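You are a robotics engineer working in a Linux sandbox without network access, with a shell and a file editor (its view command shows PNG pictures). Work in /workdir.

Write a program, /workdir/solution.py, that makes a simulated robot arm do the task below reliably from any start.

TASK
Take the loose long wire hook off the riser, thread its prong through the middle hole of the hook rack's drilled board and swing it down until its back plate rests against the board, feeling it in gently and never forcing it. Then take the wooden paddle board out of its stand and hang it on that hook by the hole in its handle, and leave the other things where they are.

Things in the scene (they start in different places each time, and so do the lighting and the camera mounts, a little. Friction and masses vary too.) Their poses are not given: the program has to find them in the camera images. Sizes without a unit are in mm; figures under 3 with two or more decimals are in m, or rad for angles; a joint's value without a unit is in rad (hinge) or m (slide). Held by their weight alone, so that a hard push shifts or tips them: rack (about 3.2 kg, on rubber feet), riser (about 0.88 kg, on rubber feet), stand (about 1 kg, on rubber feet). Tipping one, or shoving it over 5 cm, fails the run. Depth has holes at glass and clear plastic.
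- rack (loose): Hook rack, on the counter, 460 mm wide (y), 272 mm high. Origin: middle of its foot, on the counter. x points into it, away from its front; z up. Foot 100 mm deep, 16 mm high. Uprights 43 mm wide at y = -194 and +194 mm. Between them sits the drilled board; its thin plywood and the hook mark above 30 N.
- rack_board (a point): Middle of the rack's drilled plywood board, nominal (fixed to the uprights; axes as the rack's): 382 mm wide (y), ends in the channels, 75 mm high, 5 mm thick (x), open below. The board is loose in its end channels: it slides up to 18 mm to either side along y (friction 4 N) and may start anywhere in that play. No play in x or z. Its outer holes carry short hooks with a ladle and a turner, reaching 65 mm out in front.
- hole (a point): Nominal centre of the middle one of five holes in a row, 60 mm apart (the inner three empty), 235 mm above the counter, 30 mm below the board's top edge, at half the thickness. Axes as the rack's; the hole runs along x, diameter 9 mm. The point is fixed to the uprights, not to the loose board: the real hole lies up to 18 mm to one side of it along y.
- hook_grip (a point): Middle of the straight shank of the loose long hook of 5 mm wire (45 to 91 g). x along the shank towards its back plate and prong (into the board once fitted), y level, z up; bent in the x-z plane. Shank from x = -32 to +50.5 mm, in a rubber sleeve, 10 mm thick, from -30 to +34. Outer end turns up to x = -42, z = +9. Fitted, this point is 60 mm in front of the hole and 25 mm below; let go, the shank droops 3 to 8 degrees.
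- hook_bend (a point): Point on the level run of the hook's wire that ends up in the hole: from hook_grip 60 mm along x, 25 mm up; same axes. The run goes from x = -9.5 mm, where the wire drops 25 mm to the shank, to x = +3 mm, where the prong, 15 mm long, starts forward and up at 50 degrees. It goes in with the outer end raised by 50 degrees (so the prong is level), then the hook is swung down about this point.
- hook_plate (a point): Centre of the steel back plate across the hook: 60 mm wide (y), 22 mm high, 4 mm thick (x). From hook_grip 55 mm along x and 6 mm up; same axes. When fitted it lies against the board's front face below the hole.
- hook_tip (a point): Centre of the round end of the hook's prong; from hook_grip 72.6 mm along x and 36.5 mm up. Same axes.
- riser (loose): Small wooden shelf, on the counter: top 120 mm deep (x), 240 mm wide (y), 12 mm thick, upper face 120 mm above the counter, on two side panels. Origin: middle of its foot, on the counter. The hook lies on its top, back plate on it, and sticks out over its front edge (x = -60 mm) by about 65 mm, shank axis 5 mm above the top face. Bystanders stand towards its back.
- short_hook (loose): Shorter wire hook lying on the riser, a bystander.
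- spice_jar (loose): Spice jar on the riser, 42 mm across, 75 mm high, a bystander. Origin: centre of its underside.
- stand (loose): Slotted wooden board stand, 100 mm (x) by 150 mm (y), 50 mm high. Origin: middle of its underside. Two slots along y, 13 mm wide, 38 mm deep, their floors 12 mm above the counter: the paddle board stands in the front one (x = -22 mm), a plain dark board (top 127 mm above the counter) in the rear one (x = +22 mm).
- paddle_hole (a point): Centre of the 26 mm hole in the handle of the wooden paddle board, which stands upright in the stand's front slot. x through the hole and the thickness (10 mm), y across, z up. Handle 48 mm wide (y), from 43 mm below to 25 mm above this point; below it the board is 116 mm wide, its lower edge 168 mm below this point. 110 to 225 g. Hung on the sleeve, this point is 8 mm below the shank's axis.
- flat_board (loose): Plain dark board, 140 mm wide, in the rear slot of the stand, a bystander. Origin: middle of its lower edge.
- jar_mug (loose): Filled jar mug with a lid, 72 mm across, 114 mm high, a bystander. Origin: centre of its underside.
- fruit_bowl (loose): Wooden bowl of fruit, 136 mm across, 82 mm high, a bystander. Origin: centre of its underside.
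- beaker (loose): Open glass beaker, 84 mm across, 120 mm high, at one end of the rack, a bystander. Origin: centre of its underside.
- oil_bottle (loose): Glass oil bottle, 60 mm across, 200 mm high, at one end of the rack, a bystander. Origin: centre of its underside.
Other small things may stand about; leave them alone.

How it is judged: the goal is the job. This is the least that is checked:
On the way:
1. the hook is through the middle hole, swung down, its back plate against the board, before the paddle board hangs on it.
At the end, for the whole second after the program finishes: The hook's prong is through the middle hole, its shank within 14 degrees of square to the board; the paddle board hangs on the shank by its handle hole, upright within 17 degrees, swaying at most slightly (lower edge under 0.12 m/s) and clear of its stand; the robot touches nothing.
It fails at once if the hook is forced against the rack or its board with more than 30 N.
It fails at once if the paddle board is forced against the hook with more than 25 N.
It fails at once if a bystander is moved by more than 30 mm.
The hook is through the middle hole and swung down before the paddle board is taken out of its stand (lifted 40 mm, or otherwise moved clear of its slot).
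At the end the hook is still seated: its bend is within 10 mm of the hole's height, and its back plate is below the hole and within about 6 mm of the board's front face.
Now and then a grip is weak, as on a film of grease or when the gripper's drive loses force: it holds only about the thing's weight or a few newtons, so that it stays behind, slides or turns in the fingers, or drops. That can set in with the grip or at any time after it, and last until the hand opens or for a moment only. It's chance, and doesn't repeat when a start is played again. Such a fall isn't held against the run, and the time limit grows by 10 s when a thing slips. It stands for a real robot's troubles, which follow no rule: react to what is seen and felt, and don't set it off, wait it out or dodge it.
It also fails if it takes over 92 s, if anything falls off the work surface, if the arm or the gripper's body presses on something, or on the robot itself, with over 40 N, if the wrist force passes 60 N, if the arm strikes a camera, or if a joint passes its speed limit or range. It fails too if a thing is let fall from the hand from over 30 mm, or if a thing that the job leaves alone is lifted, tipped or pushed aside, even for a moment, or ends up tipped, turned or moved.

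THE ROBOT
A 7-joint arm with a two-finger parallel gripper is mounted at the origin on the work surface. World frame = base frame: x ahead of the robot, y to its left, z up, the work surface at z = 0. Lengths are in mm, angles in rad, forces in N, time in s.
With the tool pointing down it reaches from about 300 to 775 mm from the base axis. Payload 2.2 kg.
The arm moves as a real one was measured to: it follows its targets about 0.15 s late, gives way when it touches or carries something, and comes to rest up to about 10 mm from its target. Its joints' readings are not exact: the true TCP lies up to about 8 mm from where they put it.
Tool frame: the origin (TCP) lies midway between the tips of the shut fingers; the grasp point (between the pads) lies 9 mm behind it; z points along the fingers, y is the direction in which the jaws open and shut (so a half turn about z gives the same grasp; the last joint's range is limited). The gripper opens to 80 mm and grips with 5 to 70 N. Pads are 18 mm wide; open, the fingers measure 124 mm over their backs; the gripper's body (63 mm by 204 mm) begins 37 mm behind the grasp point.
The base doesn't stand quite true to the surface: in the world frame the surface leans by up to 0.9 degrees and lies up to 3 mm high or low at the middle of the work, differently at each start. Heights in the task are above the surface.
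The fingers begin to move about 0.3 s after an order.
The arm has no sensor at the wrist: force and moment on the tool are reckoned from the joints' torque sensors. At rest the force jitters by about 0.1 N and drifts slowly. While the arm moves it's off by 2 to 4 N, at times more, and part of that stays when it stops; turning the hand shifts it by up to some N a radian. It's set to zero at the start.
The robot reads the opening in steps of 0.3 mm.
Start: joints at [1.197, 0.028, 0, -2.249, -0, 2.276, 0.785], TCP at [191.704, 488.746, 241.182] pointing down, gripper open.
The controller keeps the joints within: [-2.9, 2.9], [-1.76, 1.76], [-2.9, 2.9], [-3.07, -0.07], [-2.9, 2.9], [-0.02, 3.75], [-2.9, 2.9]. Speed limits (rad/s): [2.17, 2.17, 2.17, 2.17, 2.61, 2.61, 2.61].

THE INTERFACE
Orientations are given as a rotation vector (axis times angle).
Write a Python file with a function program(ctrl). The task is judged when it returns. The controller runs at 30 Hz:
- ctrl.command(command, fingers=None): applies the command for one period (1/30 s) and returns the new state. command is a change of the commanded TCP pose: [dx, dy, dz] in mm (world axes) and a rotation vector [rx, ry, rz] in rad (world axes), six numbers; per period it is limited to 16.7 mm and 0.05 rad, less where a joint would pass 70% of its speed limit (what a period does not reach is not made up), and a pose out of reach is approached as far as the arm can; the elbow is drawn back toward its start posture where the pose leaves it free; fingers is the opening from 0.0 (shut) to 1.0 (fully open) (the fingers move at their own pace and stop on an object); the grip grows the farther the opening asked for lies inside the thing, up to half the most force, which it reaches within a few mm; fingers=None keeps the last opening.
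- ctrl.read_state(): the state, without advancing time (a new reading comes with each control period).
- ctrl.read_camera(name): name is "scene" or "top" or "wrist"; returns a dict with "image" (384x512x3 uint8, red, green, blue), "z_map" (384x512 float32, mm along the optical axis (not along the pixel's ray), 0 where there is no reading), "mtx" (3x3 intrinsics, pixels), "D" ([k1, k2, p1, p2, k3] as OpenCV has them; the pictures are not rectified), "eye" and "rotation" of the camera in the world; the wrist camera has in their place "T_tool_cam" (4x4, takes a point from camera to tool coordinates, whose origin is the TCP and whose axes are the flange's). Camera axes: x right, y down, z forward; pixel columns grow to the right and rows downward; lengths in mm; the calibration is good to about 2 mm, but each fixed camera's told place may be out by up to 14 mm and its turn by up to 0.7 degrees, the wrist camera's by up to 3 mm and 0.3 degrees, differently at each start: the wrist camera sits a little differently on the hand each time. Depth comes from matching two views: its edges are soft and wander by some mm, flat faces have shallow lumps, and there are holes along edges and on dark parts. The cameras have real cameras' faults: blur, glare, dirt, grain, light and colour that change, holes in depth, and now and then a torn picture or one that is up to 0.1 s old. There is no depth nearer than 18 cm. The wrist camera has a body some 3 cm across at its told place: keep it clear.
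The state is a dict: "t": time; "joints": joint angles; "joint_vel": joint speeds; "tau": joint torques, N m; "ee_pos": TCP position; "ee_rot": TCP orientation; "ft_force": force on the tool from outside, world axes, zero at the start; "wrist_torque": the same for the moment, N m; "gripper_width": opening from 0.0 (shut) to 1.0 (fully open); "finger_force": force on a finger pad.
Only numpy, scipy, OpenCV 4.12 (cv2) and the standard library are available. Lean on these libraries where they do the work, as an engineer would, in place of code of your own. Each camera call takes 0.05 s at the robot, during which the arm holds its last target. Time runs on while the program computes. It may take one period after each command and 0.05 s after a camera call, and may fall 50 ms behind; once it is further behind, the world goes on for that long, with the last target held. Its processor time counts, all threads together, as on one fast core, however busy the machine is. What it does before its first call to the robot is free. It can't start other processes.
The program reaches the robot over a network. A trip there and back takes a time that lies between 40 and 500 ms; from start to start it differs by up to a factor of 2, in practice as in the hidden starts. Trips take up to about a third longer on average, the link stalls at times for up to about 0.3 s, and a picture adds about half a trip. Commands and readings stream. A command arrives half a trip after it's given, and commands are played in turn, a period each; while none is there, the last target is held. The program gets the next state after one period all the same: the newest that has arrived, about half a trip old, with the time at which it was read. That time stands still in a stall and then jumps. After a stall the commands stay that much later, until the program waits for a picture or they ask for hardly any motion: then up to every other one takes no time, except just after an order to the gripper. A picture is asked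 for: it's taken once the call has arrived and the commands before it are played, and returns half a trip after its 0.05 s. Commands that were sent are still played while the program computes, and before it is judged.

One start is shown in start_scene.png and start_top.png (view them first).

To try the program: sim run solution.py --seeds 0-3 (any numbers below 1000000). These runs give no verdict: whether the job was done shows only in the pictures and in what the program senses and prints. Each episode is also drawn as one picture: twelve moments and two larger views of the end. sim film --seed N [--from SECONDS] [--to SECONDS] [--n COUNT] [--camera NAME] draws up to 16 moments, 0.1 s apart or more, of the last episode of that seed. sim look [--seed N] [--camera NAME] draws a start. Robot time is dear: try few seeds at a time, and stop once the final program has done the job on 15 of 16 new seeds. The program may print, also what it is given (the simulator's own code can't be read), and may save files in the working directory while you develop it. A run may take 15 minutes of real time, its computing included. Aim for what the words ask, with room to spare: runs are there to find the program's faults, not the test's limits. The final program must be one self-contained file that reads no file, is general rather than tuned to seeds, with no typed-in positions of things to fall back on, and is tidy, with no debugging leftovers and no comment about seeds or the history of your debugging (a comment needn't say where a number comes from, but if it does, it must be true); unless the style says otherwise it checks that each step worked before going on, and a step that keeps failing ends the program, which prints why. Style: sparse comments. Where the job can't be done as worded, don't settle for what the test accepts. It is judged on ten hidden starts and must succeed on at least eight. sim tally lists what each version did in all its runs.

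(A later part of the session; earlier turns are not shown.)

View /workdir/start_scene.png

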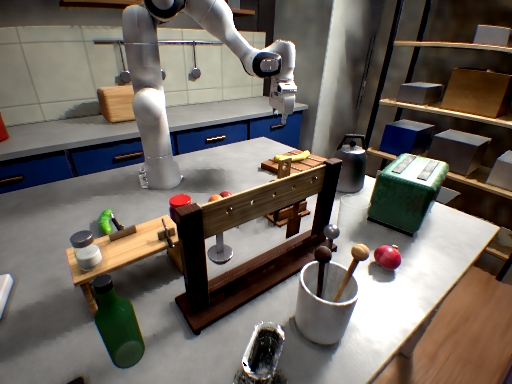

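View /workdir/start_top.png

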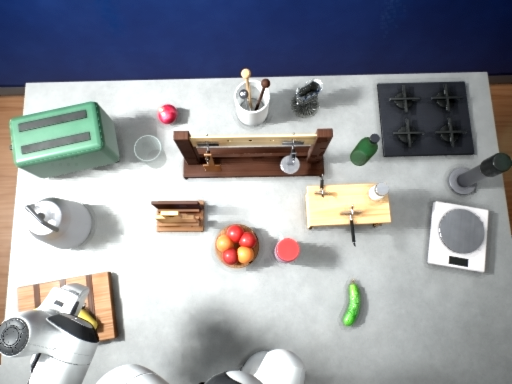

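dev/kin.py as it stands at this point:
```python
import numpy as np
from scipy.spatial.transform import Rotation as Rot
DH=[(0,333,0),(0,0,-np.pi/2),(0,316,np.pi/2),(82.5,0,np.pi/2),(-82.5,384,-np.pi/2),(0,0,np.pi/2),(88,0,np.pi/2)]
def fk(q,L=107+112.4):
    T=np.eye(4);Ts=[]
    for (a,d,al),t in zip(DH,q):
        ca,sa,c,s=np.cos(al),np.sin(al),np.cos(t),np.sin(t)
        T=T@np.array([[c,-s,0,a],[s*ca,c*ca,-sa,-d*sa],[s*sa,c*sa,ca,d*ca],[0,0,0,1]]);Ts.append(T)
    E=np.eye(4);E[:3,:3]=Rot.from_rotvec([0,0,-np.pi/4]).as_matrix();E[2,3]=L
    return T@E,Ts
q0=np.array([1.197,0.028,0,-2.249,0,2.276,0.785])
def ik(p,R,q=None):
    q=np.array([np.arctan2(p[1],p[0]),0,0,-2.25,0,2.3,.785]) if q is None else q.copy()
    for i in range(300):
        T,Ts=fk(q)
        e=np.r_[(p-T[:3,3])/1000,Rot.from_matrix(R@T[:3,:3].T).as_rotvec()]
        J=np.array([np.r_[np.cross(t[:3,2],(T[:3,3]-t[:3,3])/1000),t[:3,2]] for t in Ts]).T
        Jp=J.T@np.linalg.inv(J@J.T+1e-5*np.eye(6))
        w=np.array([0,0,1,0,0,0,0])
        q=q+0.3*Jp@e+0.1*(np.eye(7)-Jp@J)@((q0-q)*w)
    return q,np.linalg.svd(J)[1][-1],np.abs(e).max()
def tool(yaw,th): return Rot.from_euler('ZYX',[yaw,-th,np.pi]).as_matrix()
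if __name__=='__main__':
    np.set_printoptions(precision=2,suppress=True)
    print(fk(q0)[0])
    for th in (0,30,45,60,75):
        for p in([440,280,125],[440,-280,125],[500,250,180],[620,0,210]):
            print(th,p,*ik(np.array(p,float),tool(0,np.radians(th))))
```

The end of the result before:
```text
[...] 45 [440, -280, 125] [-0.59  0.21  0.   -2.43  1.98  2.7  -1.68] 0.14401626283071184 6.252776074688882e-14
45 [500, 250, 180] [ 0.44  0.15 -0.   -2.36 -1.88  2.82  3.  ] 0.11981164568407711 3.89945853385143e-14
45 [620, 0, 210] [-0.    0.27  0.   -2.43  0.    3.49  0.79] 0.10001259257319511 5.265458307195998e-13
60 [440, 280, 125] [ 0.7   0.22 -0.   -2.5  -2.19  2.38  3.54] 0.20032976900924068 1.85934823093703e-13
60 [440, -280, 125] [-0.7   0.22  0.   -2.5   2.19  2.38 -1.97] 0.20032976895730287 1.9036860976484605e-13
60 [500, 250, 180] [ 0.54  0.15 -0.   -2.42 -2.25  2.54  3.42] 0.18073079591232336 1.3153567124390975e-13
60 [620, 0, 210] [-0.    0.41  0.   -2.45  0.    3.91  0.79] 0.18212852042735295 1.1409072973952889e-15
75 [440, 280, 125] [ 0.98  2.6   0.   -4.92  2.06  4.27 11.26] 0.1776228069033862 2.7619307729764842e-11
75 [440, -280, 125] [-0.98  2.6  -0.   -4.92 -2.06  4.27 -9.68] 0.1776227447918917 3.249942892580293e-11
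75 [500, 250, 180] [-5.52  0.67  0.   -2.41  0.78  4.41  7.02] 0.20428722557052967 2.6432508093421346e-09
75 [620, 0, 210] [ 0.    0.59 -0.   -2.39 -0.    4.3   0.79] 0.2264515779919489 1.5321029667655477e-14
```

```bash
cd /workdir; cat > dev/base.py <<'E'
import numpy as np, cv2, pickle, time
from scipy.spatial.transform import Rotation as Rot
_rays={}
def rays(c):
    key=c['mtx'].tobytes()
    if key not in _rays:
        h,w=c['z_map'].shape
        uv=np.dstack(np.meshgrid(np.arange(w),np.arange(h))).astype(np.float64)
        n=cv2.undistortPoints(uv.reshape(-1,1,2),c['mtx'],c['D']).reshape(h,w,2)
        _rays[key]=np.dstack([n,np.ones((h,w))]).astype(np.float32)
    return _rays[key]
def blobs(P,mask,k,least):
    n,lab=cv2.connectedComponents(cv2.dilate(mask.astype(np.uint8),np.ones((k,k))))
    out=[]
    for i in np.flatnonzero(np.bincount(lab[mask],minlength=n)>=least):
        pts=P[mask&(lab==i)]
        c,(a,b),ang=cv2.minAreaRect(pts[:,:2].astype(np.float32))
        if a>b: a,b,ang=b,a,ang+90
        out.append(dict(c=np.array(c),short=a,long=b,yaw=np.radians((ang+90)%180-90),pts=pts))
    return out
def survey(c):
    z=c['z_map']
    P=(rays(c)*z[...,None])@Rot.from_rotvec(c['rotation']).as_matrix().T+c['eye']
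    ok=(z>0)&(P[...,0]>300)&(P[...,0]<850)&(abs(P[...,1])<480)
    Q=P[ok][::7]; A=np.c_[Q[:,:2],np.ones(len(Q))]
    k=np.array([0,0,np.percentile(Q[:,2],35)])
    for tol in (25,12,7,5):
        m=abs(Q[:,2]-A@k)<tol; k=np.linalg.lstsq(A[m],Q[m,2],rcond=None)[0]
    H=np.where(ok,P[...,2]-P[...,:2]@k[:2]-k[2],-99)
    rack=max(blobs(P,(H>225)&(H<290),9,200),key=lambda b:b['long'])
    m=cv2.morphologyEx(cv2.morphologyEx(((H>108)&(H<134)).astype(np.uint8),cv2.MORPH_CLOSE,np.ones((3,3))),cv2.MORPH_OPEN,np.ones((7,7)))>0
    riser=max(blobs(P,m&ok,1,500),key=lambda b:len(b['pts']))
    pads=[b for b in blobs(P,(H>160)&(H<215),3,30) if b['c'][0]<rack['c'][0]-100 and np.linalg.norm(b['c']-riser['c'])>200 and b['short']<30]
    return rack,riser,max(pads,key=lambda b:len(b['pts']))
def tool(yaw,th): return Rot.from_euler('ZYX',[yaw,-np.radians(th),np.pi])
class Arm:
    def __init__(s,ctrl):
        s.c=ctrl; s.s=ctrl.read_state(); s.p=s.s['ee_pos'].copy(); s.R=Rot.from_rotvec(s.s['ee_rot']); s.log=[]; s.frames=[]; s.tag=''
    def step(s,p,R,f=None):
        s.s=s.c.command(np.r_[p-s.p,(R*s.R.inv()).as_rotvec()],f); s.p=np.array(p,float); s.R=R
        s.log.append(dict(s.s,cp=s.p.copy(),cr=R.as_rotvec(),tag=s.tag))
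    def move(s,p,R,v=300,w=0.9):
        p0,R0=s.p,s.R; r=(R*R0.inv()).as_rotvec()
        n=int(30*max(0.3,1.57*np.linalg.norm(p-p0)/v,1.57*np.linalg.norm(r)/w))
        for i in range(1,n+1):
            u=(1-np.cos(np.pi*i/n))/2; s.step(p0+u*(p-p0),Rot.from_rotvec(u*r)*R0)
    def wait(s,t,f=None):
        for i in range(int(t*30)): s.step(s.p,s.R,f)
    def shot(s,tag,name='wrist'):
        c=s.c.read_camera(name); c['s']=s.c.read_state(); c['tag']=tag; s.frames.append(c); return c
    def save(s,n): pickle.dump(dict(log=s.log,frames=s.frames),open('/workdir/data/%s_%d.pkl'%(n,time.time()*1000),'wb'))
TC=np.array([71.46,17.29,-92.06]); AX=np.array([-0.3305,0,0.9438])
def viewpose(target,R,d): return target-R.apply(TC+AX*d)
E
cat dev/base.py > dev/e1.py; cat >> dev/e1.py <<'E'
def program(ctrl):
    a=Arm(ctrl); rack,riser,pad=survey(a.shot('top','top'))
    print(rack['c'],rack['yaw'],riser['c'],riser['yaw'],pad['c'],pad['yaw'])
    a.move(a.p+[60,-30,100],a.R)
    def go(t,R,d,tag):
        a.tag=tag; a.move(viewpose(np.array(t),R,d),R); a.wait(0.7); a.shot(tag); print(tag,a.s['t'],np.round(a.s['ee_pos']-a.p,1),np.round(a.s['joints'],2),np.round(a.s['ft_force'],1),np.round(np.degrees((Rot.from_rotvec(a.s['ee_rot'])*R.inv()).as_rotvec()),2))
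    def ris():
        h=np.r_[riser['c']-70*np.array([np.cos(riser['yaw']),np.sin(riser['yaw'])]),125]
        go(h,tool(riser['yaw'],30),330,'riser0');go(h,tool(riser['yaw'],30),220,'riser1'); go(h,tool(riser['yaw'],30),330,'riser2')
    def pa():
        h=np.r_[pad['c'],180]
        go(h,tool(pad['yaw'],15),280,'pad0');go(h-[0,0,0],tool(pad['yaw'],15),220,'pad1')
        R=tool(pad['yaw'],25); a.move(a.p+[-90,0,0],R); a.wait(.7); a.shot('pad2')
        R=tool(pad['yaw'],15); a.move(a.p+[150,0,0],R); a.wait(.7); a.shot('pad3')
    def ra():
        h=np.r_[rack['c'],235]
        a.move(np.array([480,0,330.]),tool(rack['yaw'],20))
        for th,d,off in((45,230,15),(30,220,20),(15,200,23)):
            R=tool(rack['yaw'],th); an=np.radians(th-19.3+off); 
            cam=h-Rot.from_euler('z',rack['yaw']).apply([np.sin(an),0,-np.cos(an)])*d
            a.tag='rack%d'%th; a.move(cam-R.apply(TC),R); a.wait(.7); a.shot(a.tag); print(a.tag,np.round(a.s['ee_pos']-a.p,1),np.round(a.s['joints'],2),np.round(a.s['ft_force'],1))
        a.move(h+[-100,0,60],tool(rack['yaw'],-20)); a.wait(1); a.tag='stic'
        for ax in range(3):
            for sg in (1,-1,-1,1):
                for i in range(24): a.step(a.p+np.eye(3)[ax]*sg*0.25,a.R)
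            a.wait(.5)
        a.move(np.array([480,0,330.]),tool(rack['yaw'],20))
    for f in ((ris,ra,pa) if riser['c'][1]>0 else (pa,ra,ris)): f()
    a.save('e1')
E
sim run dev/e1.py --seeds 0-1
```

```text
seed 0: ran (34.76 s)
  peaks (forces smoothed over 0.04 s; joint_speed as a share of its limit): {'wrist_N': 3.04, 'joint_speed': 0.69}
  printed:
    [683.26147461 -22.06083679] -0.1342098699764887 [ 503.0274353  -268.48855591] 0.013556811126075353 [486.93191528 289.0227356 ] -0.0865376885674163
    pad0 3.6667 [-6.2 -2.6 -1.3] [ 0.74 -0.11 -0.11 -2.17 -0.21  2.22  1.61] [ 5.3 -5.7 -0. ] [-0.11  1.48  0.48]
    pad1 4.8333 [-1.   0.8 -4.3] [ 0.71 -0.03 -0.07 -2.24 -0.24  2.37  1.65] [ 3.4 -6.5 -0.8] [-0.34  1.44  0.28]
    rack45 [-10.1  -3.    1.5] [-0.29 -0.15  0.19 -2.56 -0.95  3.11  1.77] [ 3.  -5.4  4.6]
    rack30 [-4.5 -1.8 -1.8] [ 0.   -0.15 -0.01 -2.5  -0.36  2.9   1.25] [ 6.1 -6.   2.4]
    rack15 [-8.1 -3.8 -0.6] [ 0.04 -0.08 -0.02 -2.27 -0.12  2.5   1.04] [ 3.9 -6.6  2.5]
    riser0 30.1083 [-7.4 -1.1 -2.3] [-0.16 -0.66 -0.58 -2.75  0.01  2.6   0.06] [ 4.4 -4.   2.4] [-0.11 -1.38 -0.44]
    riser1 31.75 [-9.5 -0.4 -2.5] [ 0.11 -0.38 -0.78 -2.81  0.39  2.95 -0.28] [ 4.5 -4.5  2.3] [-0.1  -1.11 -0.3 ]
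    riser2 33.2917 [-6.3 -1.7  1.2] [-0.3  -0.62 -0.42 -2.75  0.24  2.61 -0.12] [ 2.7 -4.8  5.6] [-0.85 -2.9   0.39]
seed 1: ran (34.49 s)
  peaks (forces smoothed over 0.04 s; joint_speed as a share of its limit): {'wrist_N': 2.82, 'joint_speed': 0.65}
  printed:
    [660.49108887  52.93405151] 0.12367878227517706 [467.48455811 298.16461182] 0.021008876810713485 [ 458.69610596 -243.50819397] -0.12000776451531414
    riser0 3.6167 [-0.1  1.8 -4.4] [ 0.7  -0.46  0.17 -2.62 -0.46  2.43  1.93] [-7.   3.1 -1.4] [-1.13  2.06  0.05]
    riser1 5.0583 [-0.6 -1.6 -4.3] [ 0.51 -0.21  0.26 -2.68 -0.79  2.72  2.23] [-6.5  0.5 -1.1] [-0.95  1.13 -0.09]
    riser2 6.475 [ 1.7 -0.5 -0.7] [ 0.67 -0.49  0.2  -2.64 -0.5   2.47  1.98] [-8.6  2.2 -1.2] [-0.07 -0.9  -0.51]
    rack45 [-1.2 -0.2 -5.5] [ 0.15 -0.17 -0.11 -2.71 -0.25  3.31  0.95] [-6.9  1.4 -2. ]
    rack30 [ 2.9 -0.2 -1.8] [ 0.31 -0.21 -0.23 -2.54 -0.12  2.87  0.86] [-3.3  0.4 -1.5]
    rack15 [ 0.4 -0.4 -2.2] [ 0.28 -0.11 -0.17 -2.3  -0.04  2.46  0.8 ] [-5.  -0.7  0.4]
    pad0 28.8167 [ 0.8  2.4 -1.7] [-0.22 -0.34 -0.26 -2.43  0.01  2.35  0.43] [-5.3  0.1 -1.4] [-0.09 -0.97 -0.62]
    pad1 30.0917 [-0.3  0.6 -4.3] [-0.29 -0.26 -0.2  -2.5   0.05  2.48  0.38] [-6.7  0.8 -1.9] [ 0.05  1.36 -0.4 ]
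seed 0 drawn, picture: /workdir/pics/film_8_0.png
seed 1 drawn, picture: /workdir/pics/film_8_1.png
2 run
```

```bash
cd /workdir; cat > dev/sheet.py <<'E'
import pickle,sys,cv2,numpy as np
d=pickle.load(open(sys.argv[1],'rb'))
pre=sys.argv[3].split(',') if len(sys.argv)>3 else ['']
ims=[]
for c in d['frames']:
    if c['tag']=='top' or not any(c['tag'].startswith(p) for p in pre): continue
    im=c['image'][...,::-1].copy(); cv2.putText(im,c['tag'],(5,378),0,.6,(0,255,255),1); ims.append(im)
    if len(sys.argv)>4:
        z=cv2.applyColorMap(np.clip((c['z_map']-170)/300*255,0,255).astype(np.uint8),cv2.COLORMAP_TURBO); z[c['z_map']==0]=0; ims.append(z)
W=4 if len(sys.argv)>4 else 3
while len(ims)%W: ims.append(ims[0]*0)
cv2.imwrite(sys.argv[2],np.vstack([np.hstack(ims[i:i+W]) for i in range(0,len(ims),W)]))
E
f=($(ls data/e1*)); python3 dev/sheet.py ${f[0]} /tmp/a.png '' z; python3 dev/sheet.py ${f[1]} /tmp/b.png; python3 -c "import matplotlib"
cat > dev/plot.py <<'E'
import numpy as np,cv2
def plot(t,panels,fn,W=1600,H=220):
    out=[]
    for name,Y in panels:
        Y=np.array(Y,float).reshape(len(t),-1); im=np.full((H,W,3),255,np.uint8); lo,hi=Y.min()-1e-6,Y.max()+1e-6
        fx=lambda x:(x-t[0])/(t[-1]-t[0])*(W-70)+60; fy=lambda y:H-15-(y-lo)/(hi-lo)*(H-30)
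        st=10**np.floor(np.log10((hi-lo)/2)); st*=[1,2,5][int(np.searchsorted([7,14],(hi-lo)/st))]
        for y in np.arange(np.ceil(lo/st)*st,hi,st): cv2.line(im,(60,int(fy(y))),(W,int(fy(y))),(220,)*3); cv2.putText(im,'%g'%round(y,3),(2,int(fy(y))+4),0,.4,(0,0,0))
        for x in np.arange(np.ceil(t[0]),t[-1],1 if t[-1]-t[0]<45 else 2): cv2.line(im,(int(fx(x)),0),(int(fx(x)),H),(220,)*3); cv2.putText(im,'%d'%x,(int(fx(x)),H-3),0,.4,(0,0,0))
        for j in range(Y.shape[1]): cv2.polylines(im,[np.c_[fx(np.array(t)),fy(Y[:,j])].astype(np.int32)],False,[(0,0,220),(0,160,0),(220,0,0),(150,150,255),(120,220,120),(255,170,150),(0,0,0)][j],1,cv2.LINE_AA)
        cv2.putText(im,name,(70,14),0,.5,(0,0,0)); out.append(im)
    cv2.imwrite(fn,np.vstack(out))
E
cat > dev/p1.py <<'E'
import pickle,glob,sys; sys.path.insert(0,'dev')
from plot import *
from scipy.spatial.transform import Rotation as Rot
pan=[]
for f in sorted(glob.glob('data/e1*')):
    L=[l for l in pickle.load(open(f,'rb'))['log'] if l['tag']=='stic'][:333]
    g=lambda k:np.array([l[k] for l in L]); t=np.arange(len(L))/30
    pan+=[('pos',np.c_[g('ee_pos')-g('ee_pos')[0],g('cp')-g('cp')[0]]),('rot',np.degrees((Rot.from_rotvec(g('ee_rot'))*Rot.from_rotvec(g('cr')).inv()).as_rotvec())),('F',g('ft_force')-g('ft_force')[0])]
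    print(g('ee_pos')[0]-g('cp')[0], g('joints')[0])
plot(t,pan,'/tmp/c.png')
E
python3 dev/p1.py
```

View /tmp/a.png

View /tmp/b.png

View /tmp/c.png

```text
[ 0.29199288 -0.96112407 -2.10730418] [ 0.18236502  0.28353416 -0.09027292 -1.71750614 -0.00405966  1.67165362
  0.76552414]
[-8.31749729 -3.9215033  -0.42023202] [-0.00259731  0.29142099 -0.04573568 -1.70227634  0.00600479  1.70489222
  0.88072059]
Traceback (most recent call last):
  File "<string>", line 1, in <module>
    import matplotlib
ModuleNotFoundError: No module named 'matplotlib'
```

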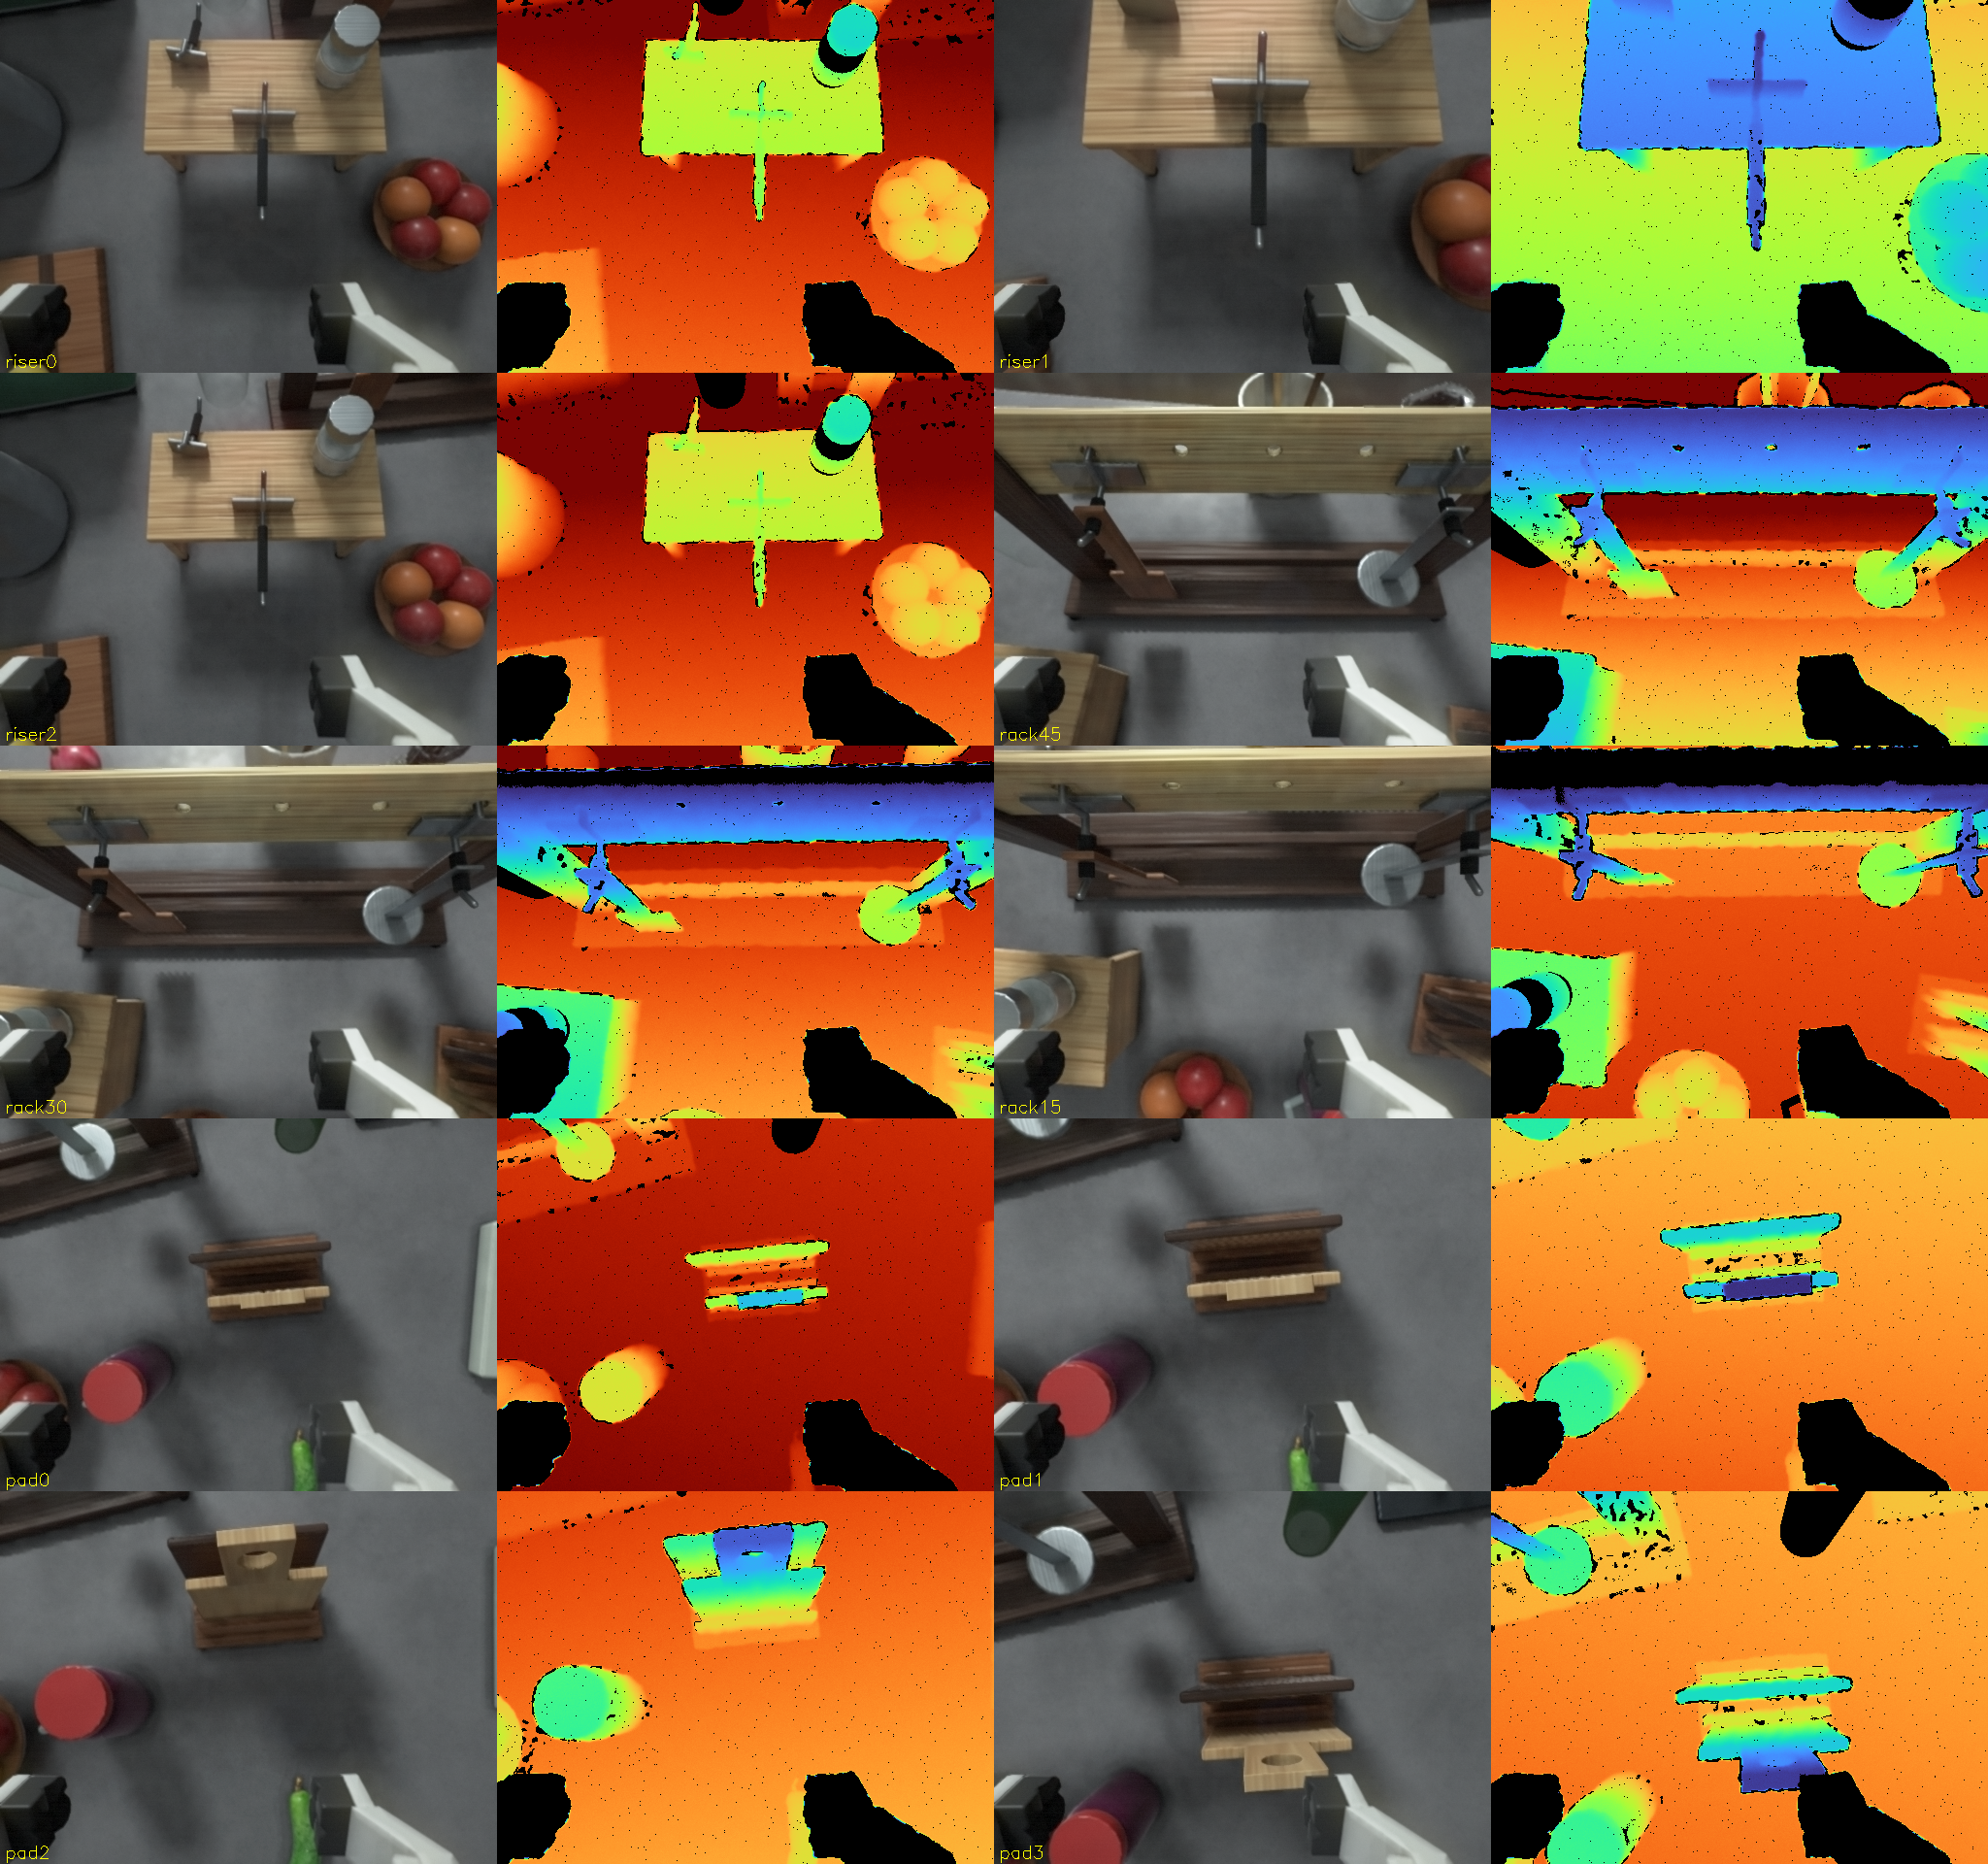

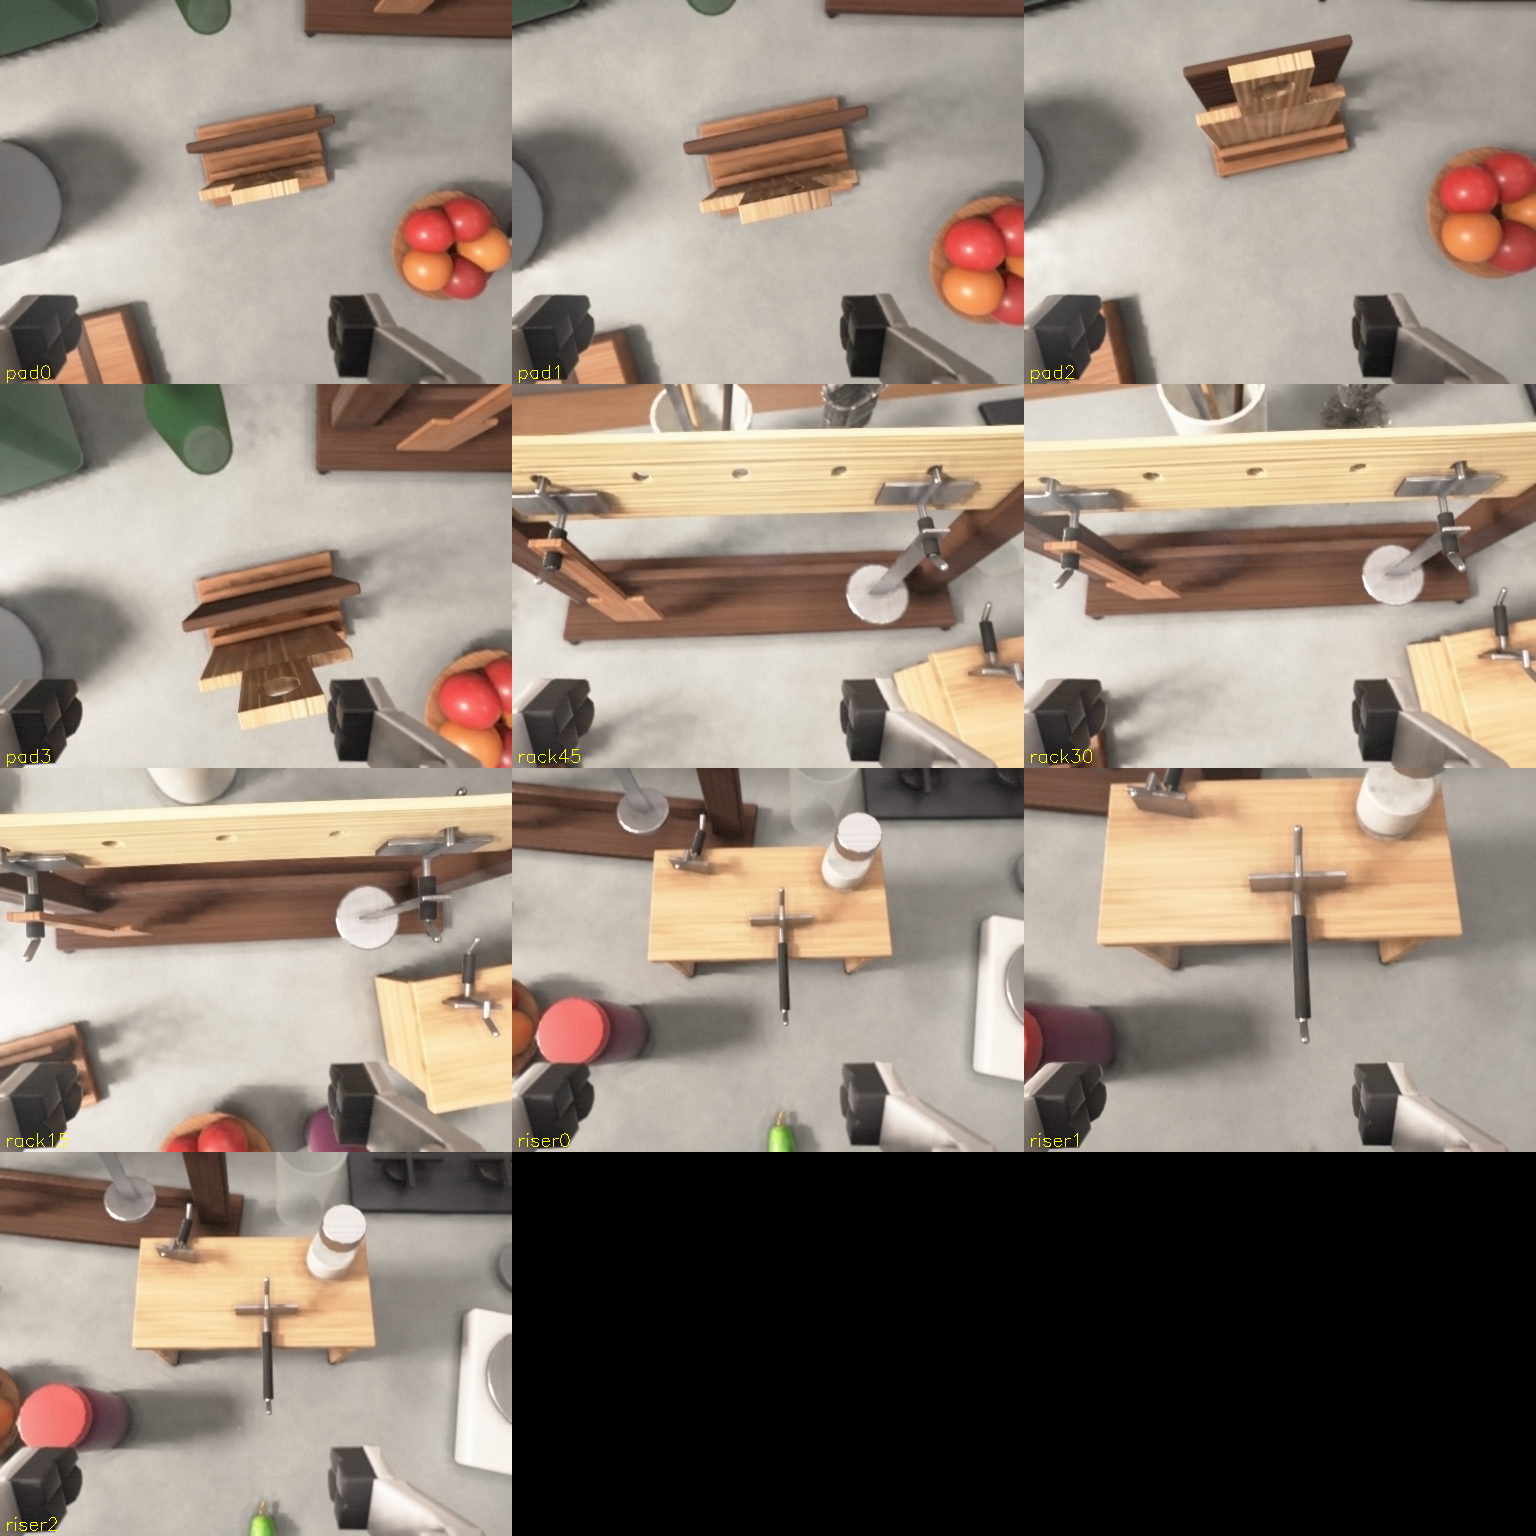

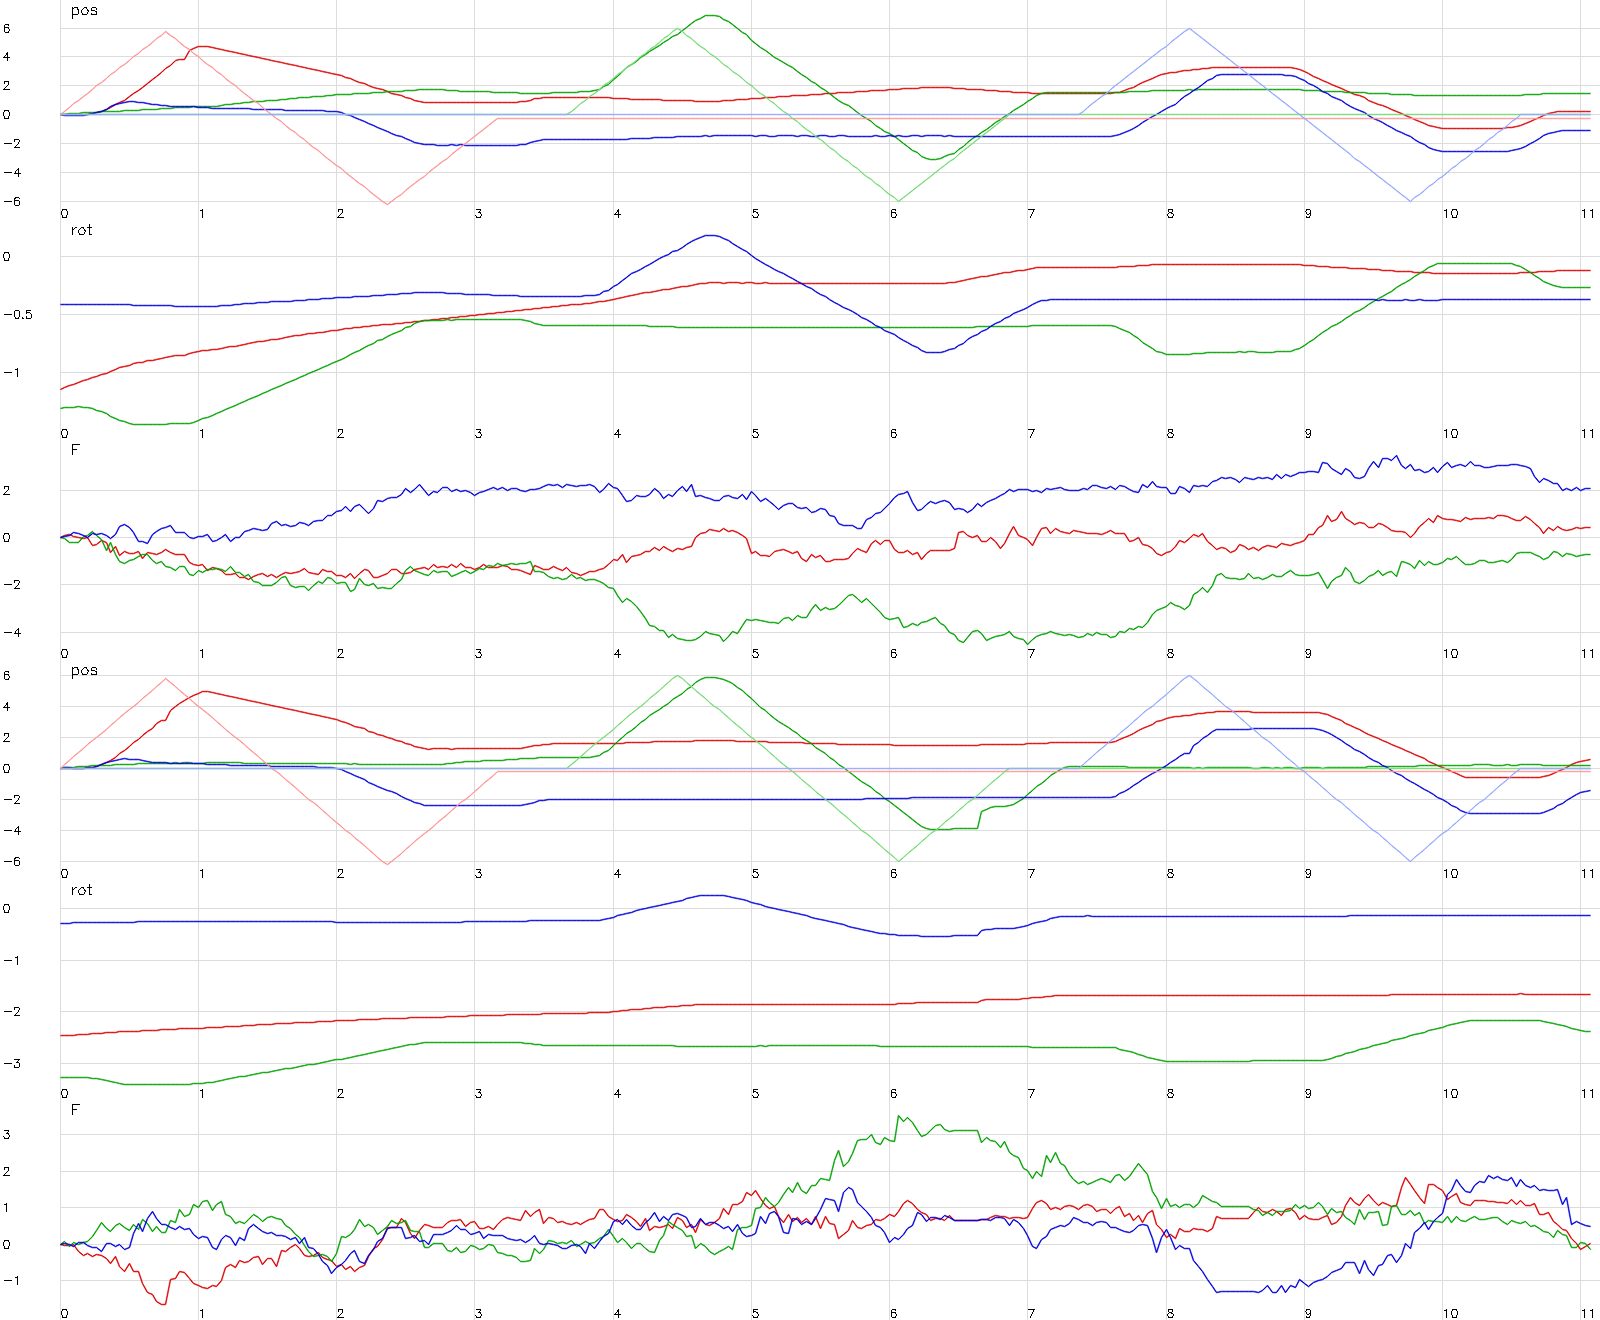

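```bash
cd /workdir; cat > dev/p2.py <<'E'
import pickle,glob,sys; sys.path.insert(0,'dev')
from plot import *; from kin import *
np.set_printoptions(precision=2,suppress=True,linewidth=150)
pan=[]
for f in sorted(glob.glob('data/e1*')):
    L=pickle.load(open(f,'rb'))['log']
    g=lambda k:np.array([l[k] for l in L]); t=g('t')
    print('fk err',np.abs([fk(l['joints'])[0][:3,3]-l['ee_pos'] for l in L]).max(0))
    Js=[]
    for q in g('joints'):
        T,Ts=fk(q); Js.append(np.array([np.r_[np.cross(x[:3,2],(T[:3,3]-x[:3,3])),x[:3,2]] for x in Ts]).T)
    Js=np.array(Js); W=np.r_[1,1,1,300,300,300]
    qv=g('joint_vel'); q=g('joints')
    for lag in (4,5,6,7,8):
        cp=np.roll(g('cp'),lag,0); cr=np.roll(g('cr'),lag,0)
        e=np.c_[cp-g('ee_pos'),(Rot.from_rotvec(cr)*Rot.from_rotvec(g('ee_rot')).inv()).as_rotvec()]
        s=np.zeros_like(q)
        for i in range(1,len(q)): s[i]=np.clip(s[i-1]+(q[i]-q[i-1])/0.001,-1,1)
        idx=np.arange(120,760)
        A=np.concatenate([np.c_[Js[i]*s[i],Js[i]*qv[i],np.eye(6)]*W[:,None] for i in idx]); b=(e[idx]*W).ravel()
        x=np.linalg.lstsq(A,b,rcond=None)[0]; print(lag,x[:7]*1000,x[7:14]*1000,x[14:17],np.std(A@x-b))
    k=[i for i,l in enumerate(L) if l['tag']=='stic'][:333]
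    pan+=[('q',1000*(q[k]-q[k[0]]))]
plot(np.arange(333)/30,pan,'/tmp/c.png',H=400)
E
python3 dev/p2.py
```

View /tmp/c.png

```text
fk err [0.14 0.02 0.2 ]
4 [-1.65  0.94 -4.   -0.63  3.47 10.49  5.59] [ 91.92 105.78  73.96 112.36 111.19 117.45 100.92] [0.28 0.59 3.08] 2.7321262792509176
5 [-1.43  0.57 -4.   -0.62  3.59 10.71  5.81] [59.17 78.65 41.81 83.7  79.05 85.88 68.58] [0.29 0.69 2.89] 2.540083860882154
6 [-1.48  0.26 -4.18 -0.58  3.73 11.12  6.04] [26.53 49.64  9.84 53.21 46.32 52.5  35.66] [0.34 0.75 2.75] 2.455605264705635
7 [-1.8   0.04 -4.58 -0.53  3.9  11.67  6.28] [ -5.6   19.22 -21.69  21.54  13.36  18.04   2.4 ] [0.41 0.77 2.65] 2.4201377540511304
8 [-2.44 -0.11 -5.25 -0.44  4.11 12.29  6.54] [-36.77 -12.   -52.46 -10.55 -19.42 -16.64 -30.9 ] [0.48 0.76 2.6 ] 2.399681117397901
fk err [0.13 0.02 0.2 ]
4 [-0.78  2.61 -3.02  1.52 19.67 19.91 15.25] [ 92.78 142.29  67.64 135.64 124.13 132.93 127.81] [7.51 0.65 2.44] 4.393936960301778
5 [-0.66  2.48 -3.07  1.73 19.94 20.27 15.65] [ 61.81 114.31  37.15 106.45  92.34 100.7   95.38] [7.5  0.7  2.36] 4.281509793964439
6 [-0.64  2.35 -3.17  1.9  20.21 20.73 16.07] [30.11 84.66  6.07 75.69 59.16 66.8  61.61] [7.5  0.71 2.3 ] 4.240285789361227
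7 [-0.77  2.24 -3.35  2.02 20.49 21.26 16.48] [ -1.79  53.53 -25.04  43.66  25.15  31.73  27.1 ] [7.53 0.68 2.25] 4.23043672992882
8 [-1.07  2.14 -3.65  2.09 20.73 21.83 16.86] [-33.27  21.33 -55.54  10.83  -9.02  -3.87  -7.51] [7.58 0.61 2.22] 4.228489074001332
```

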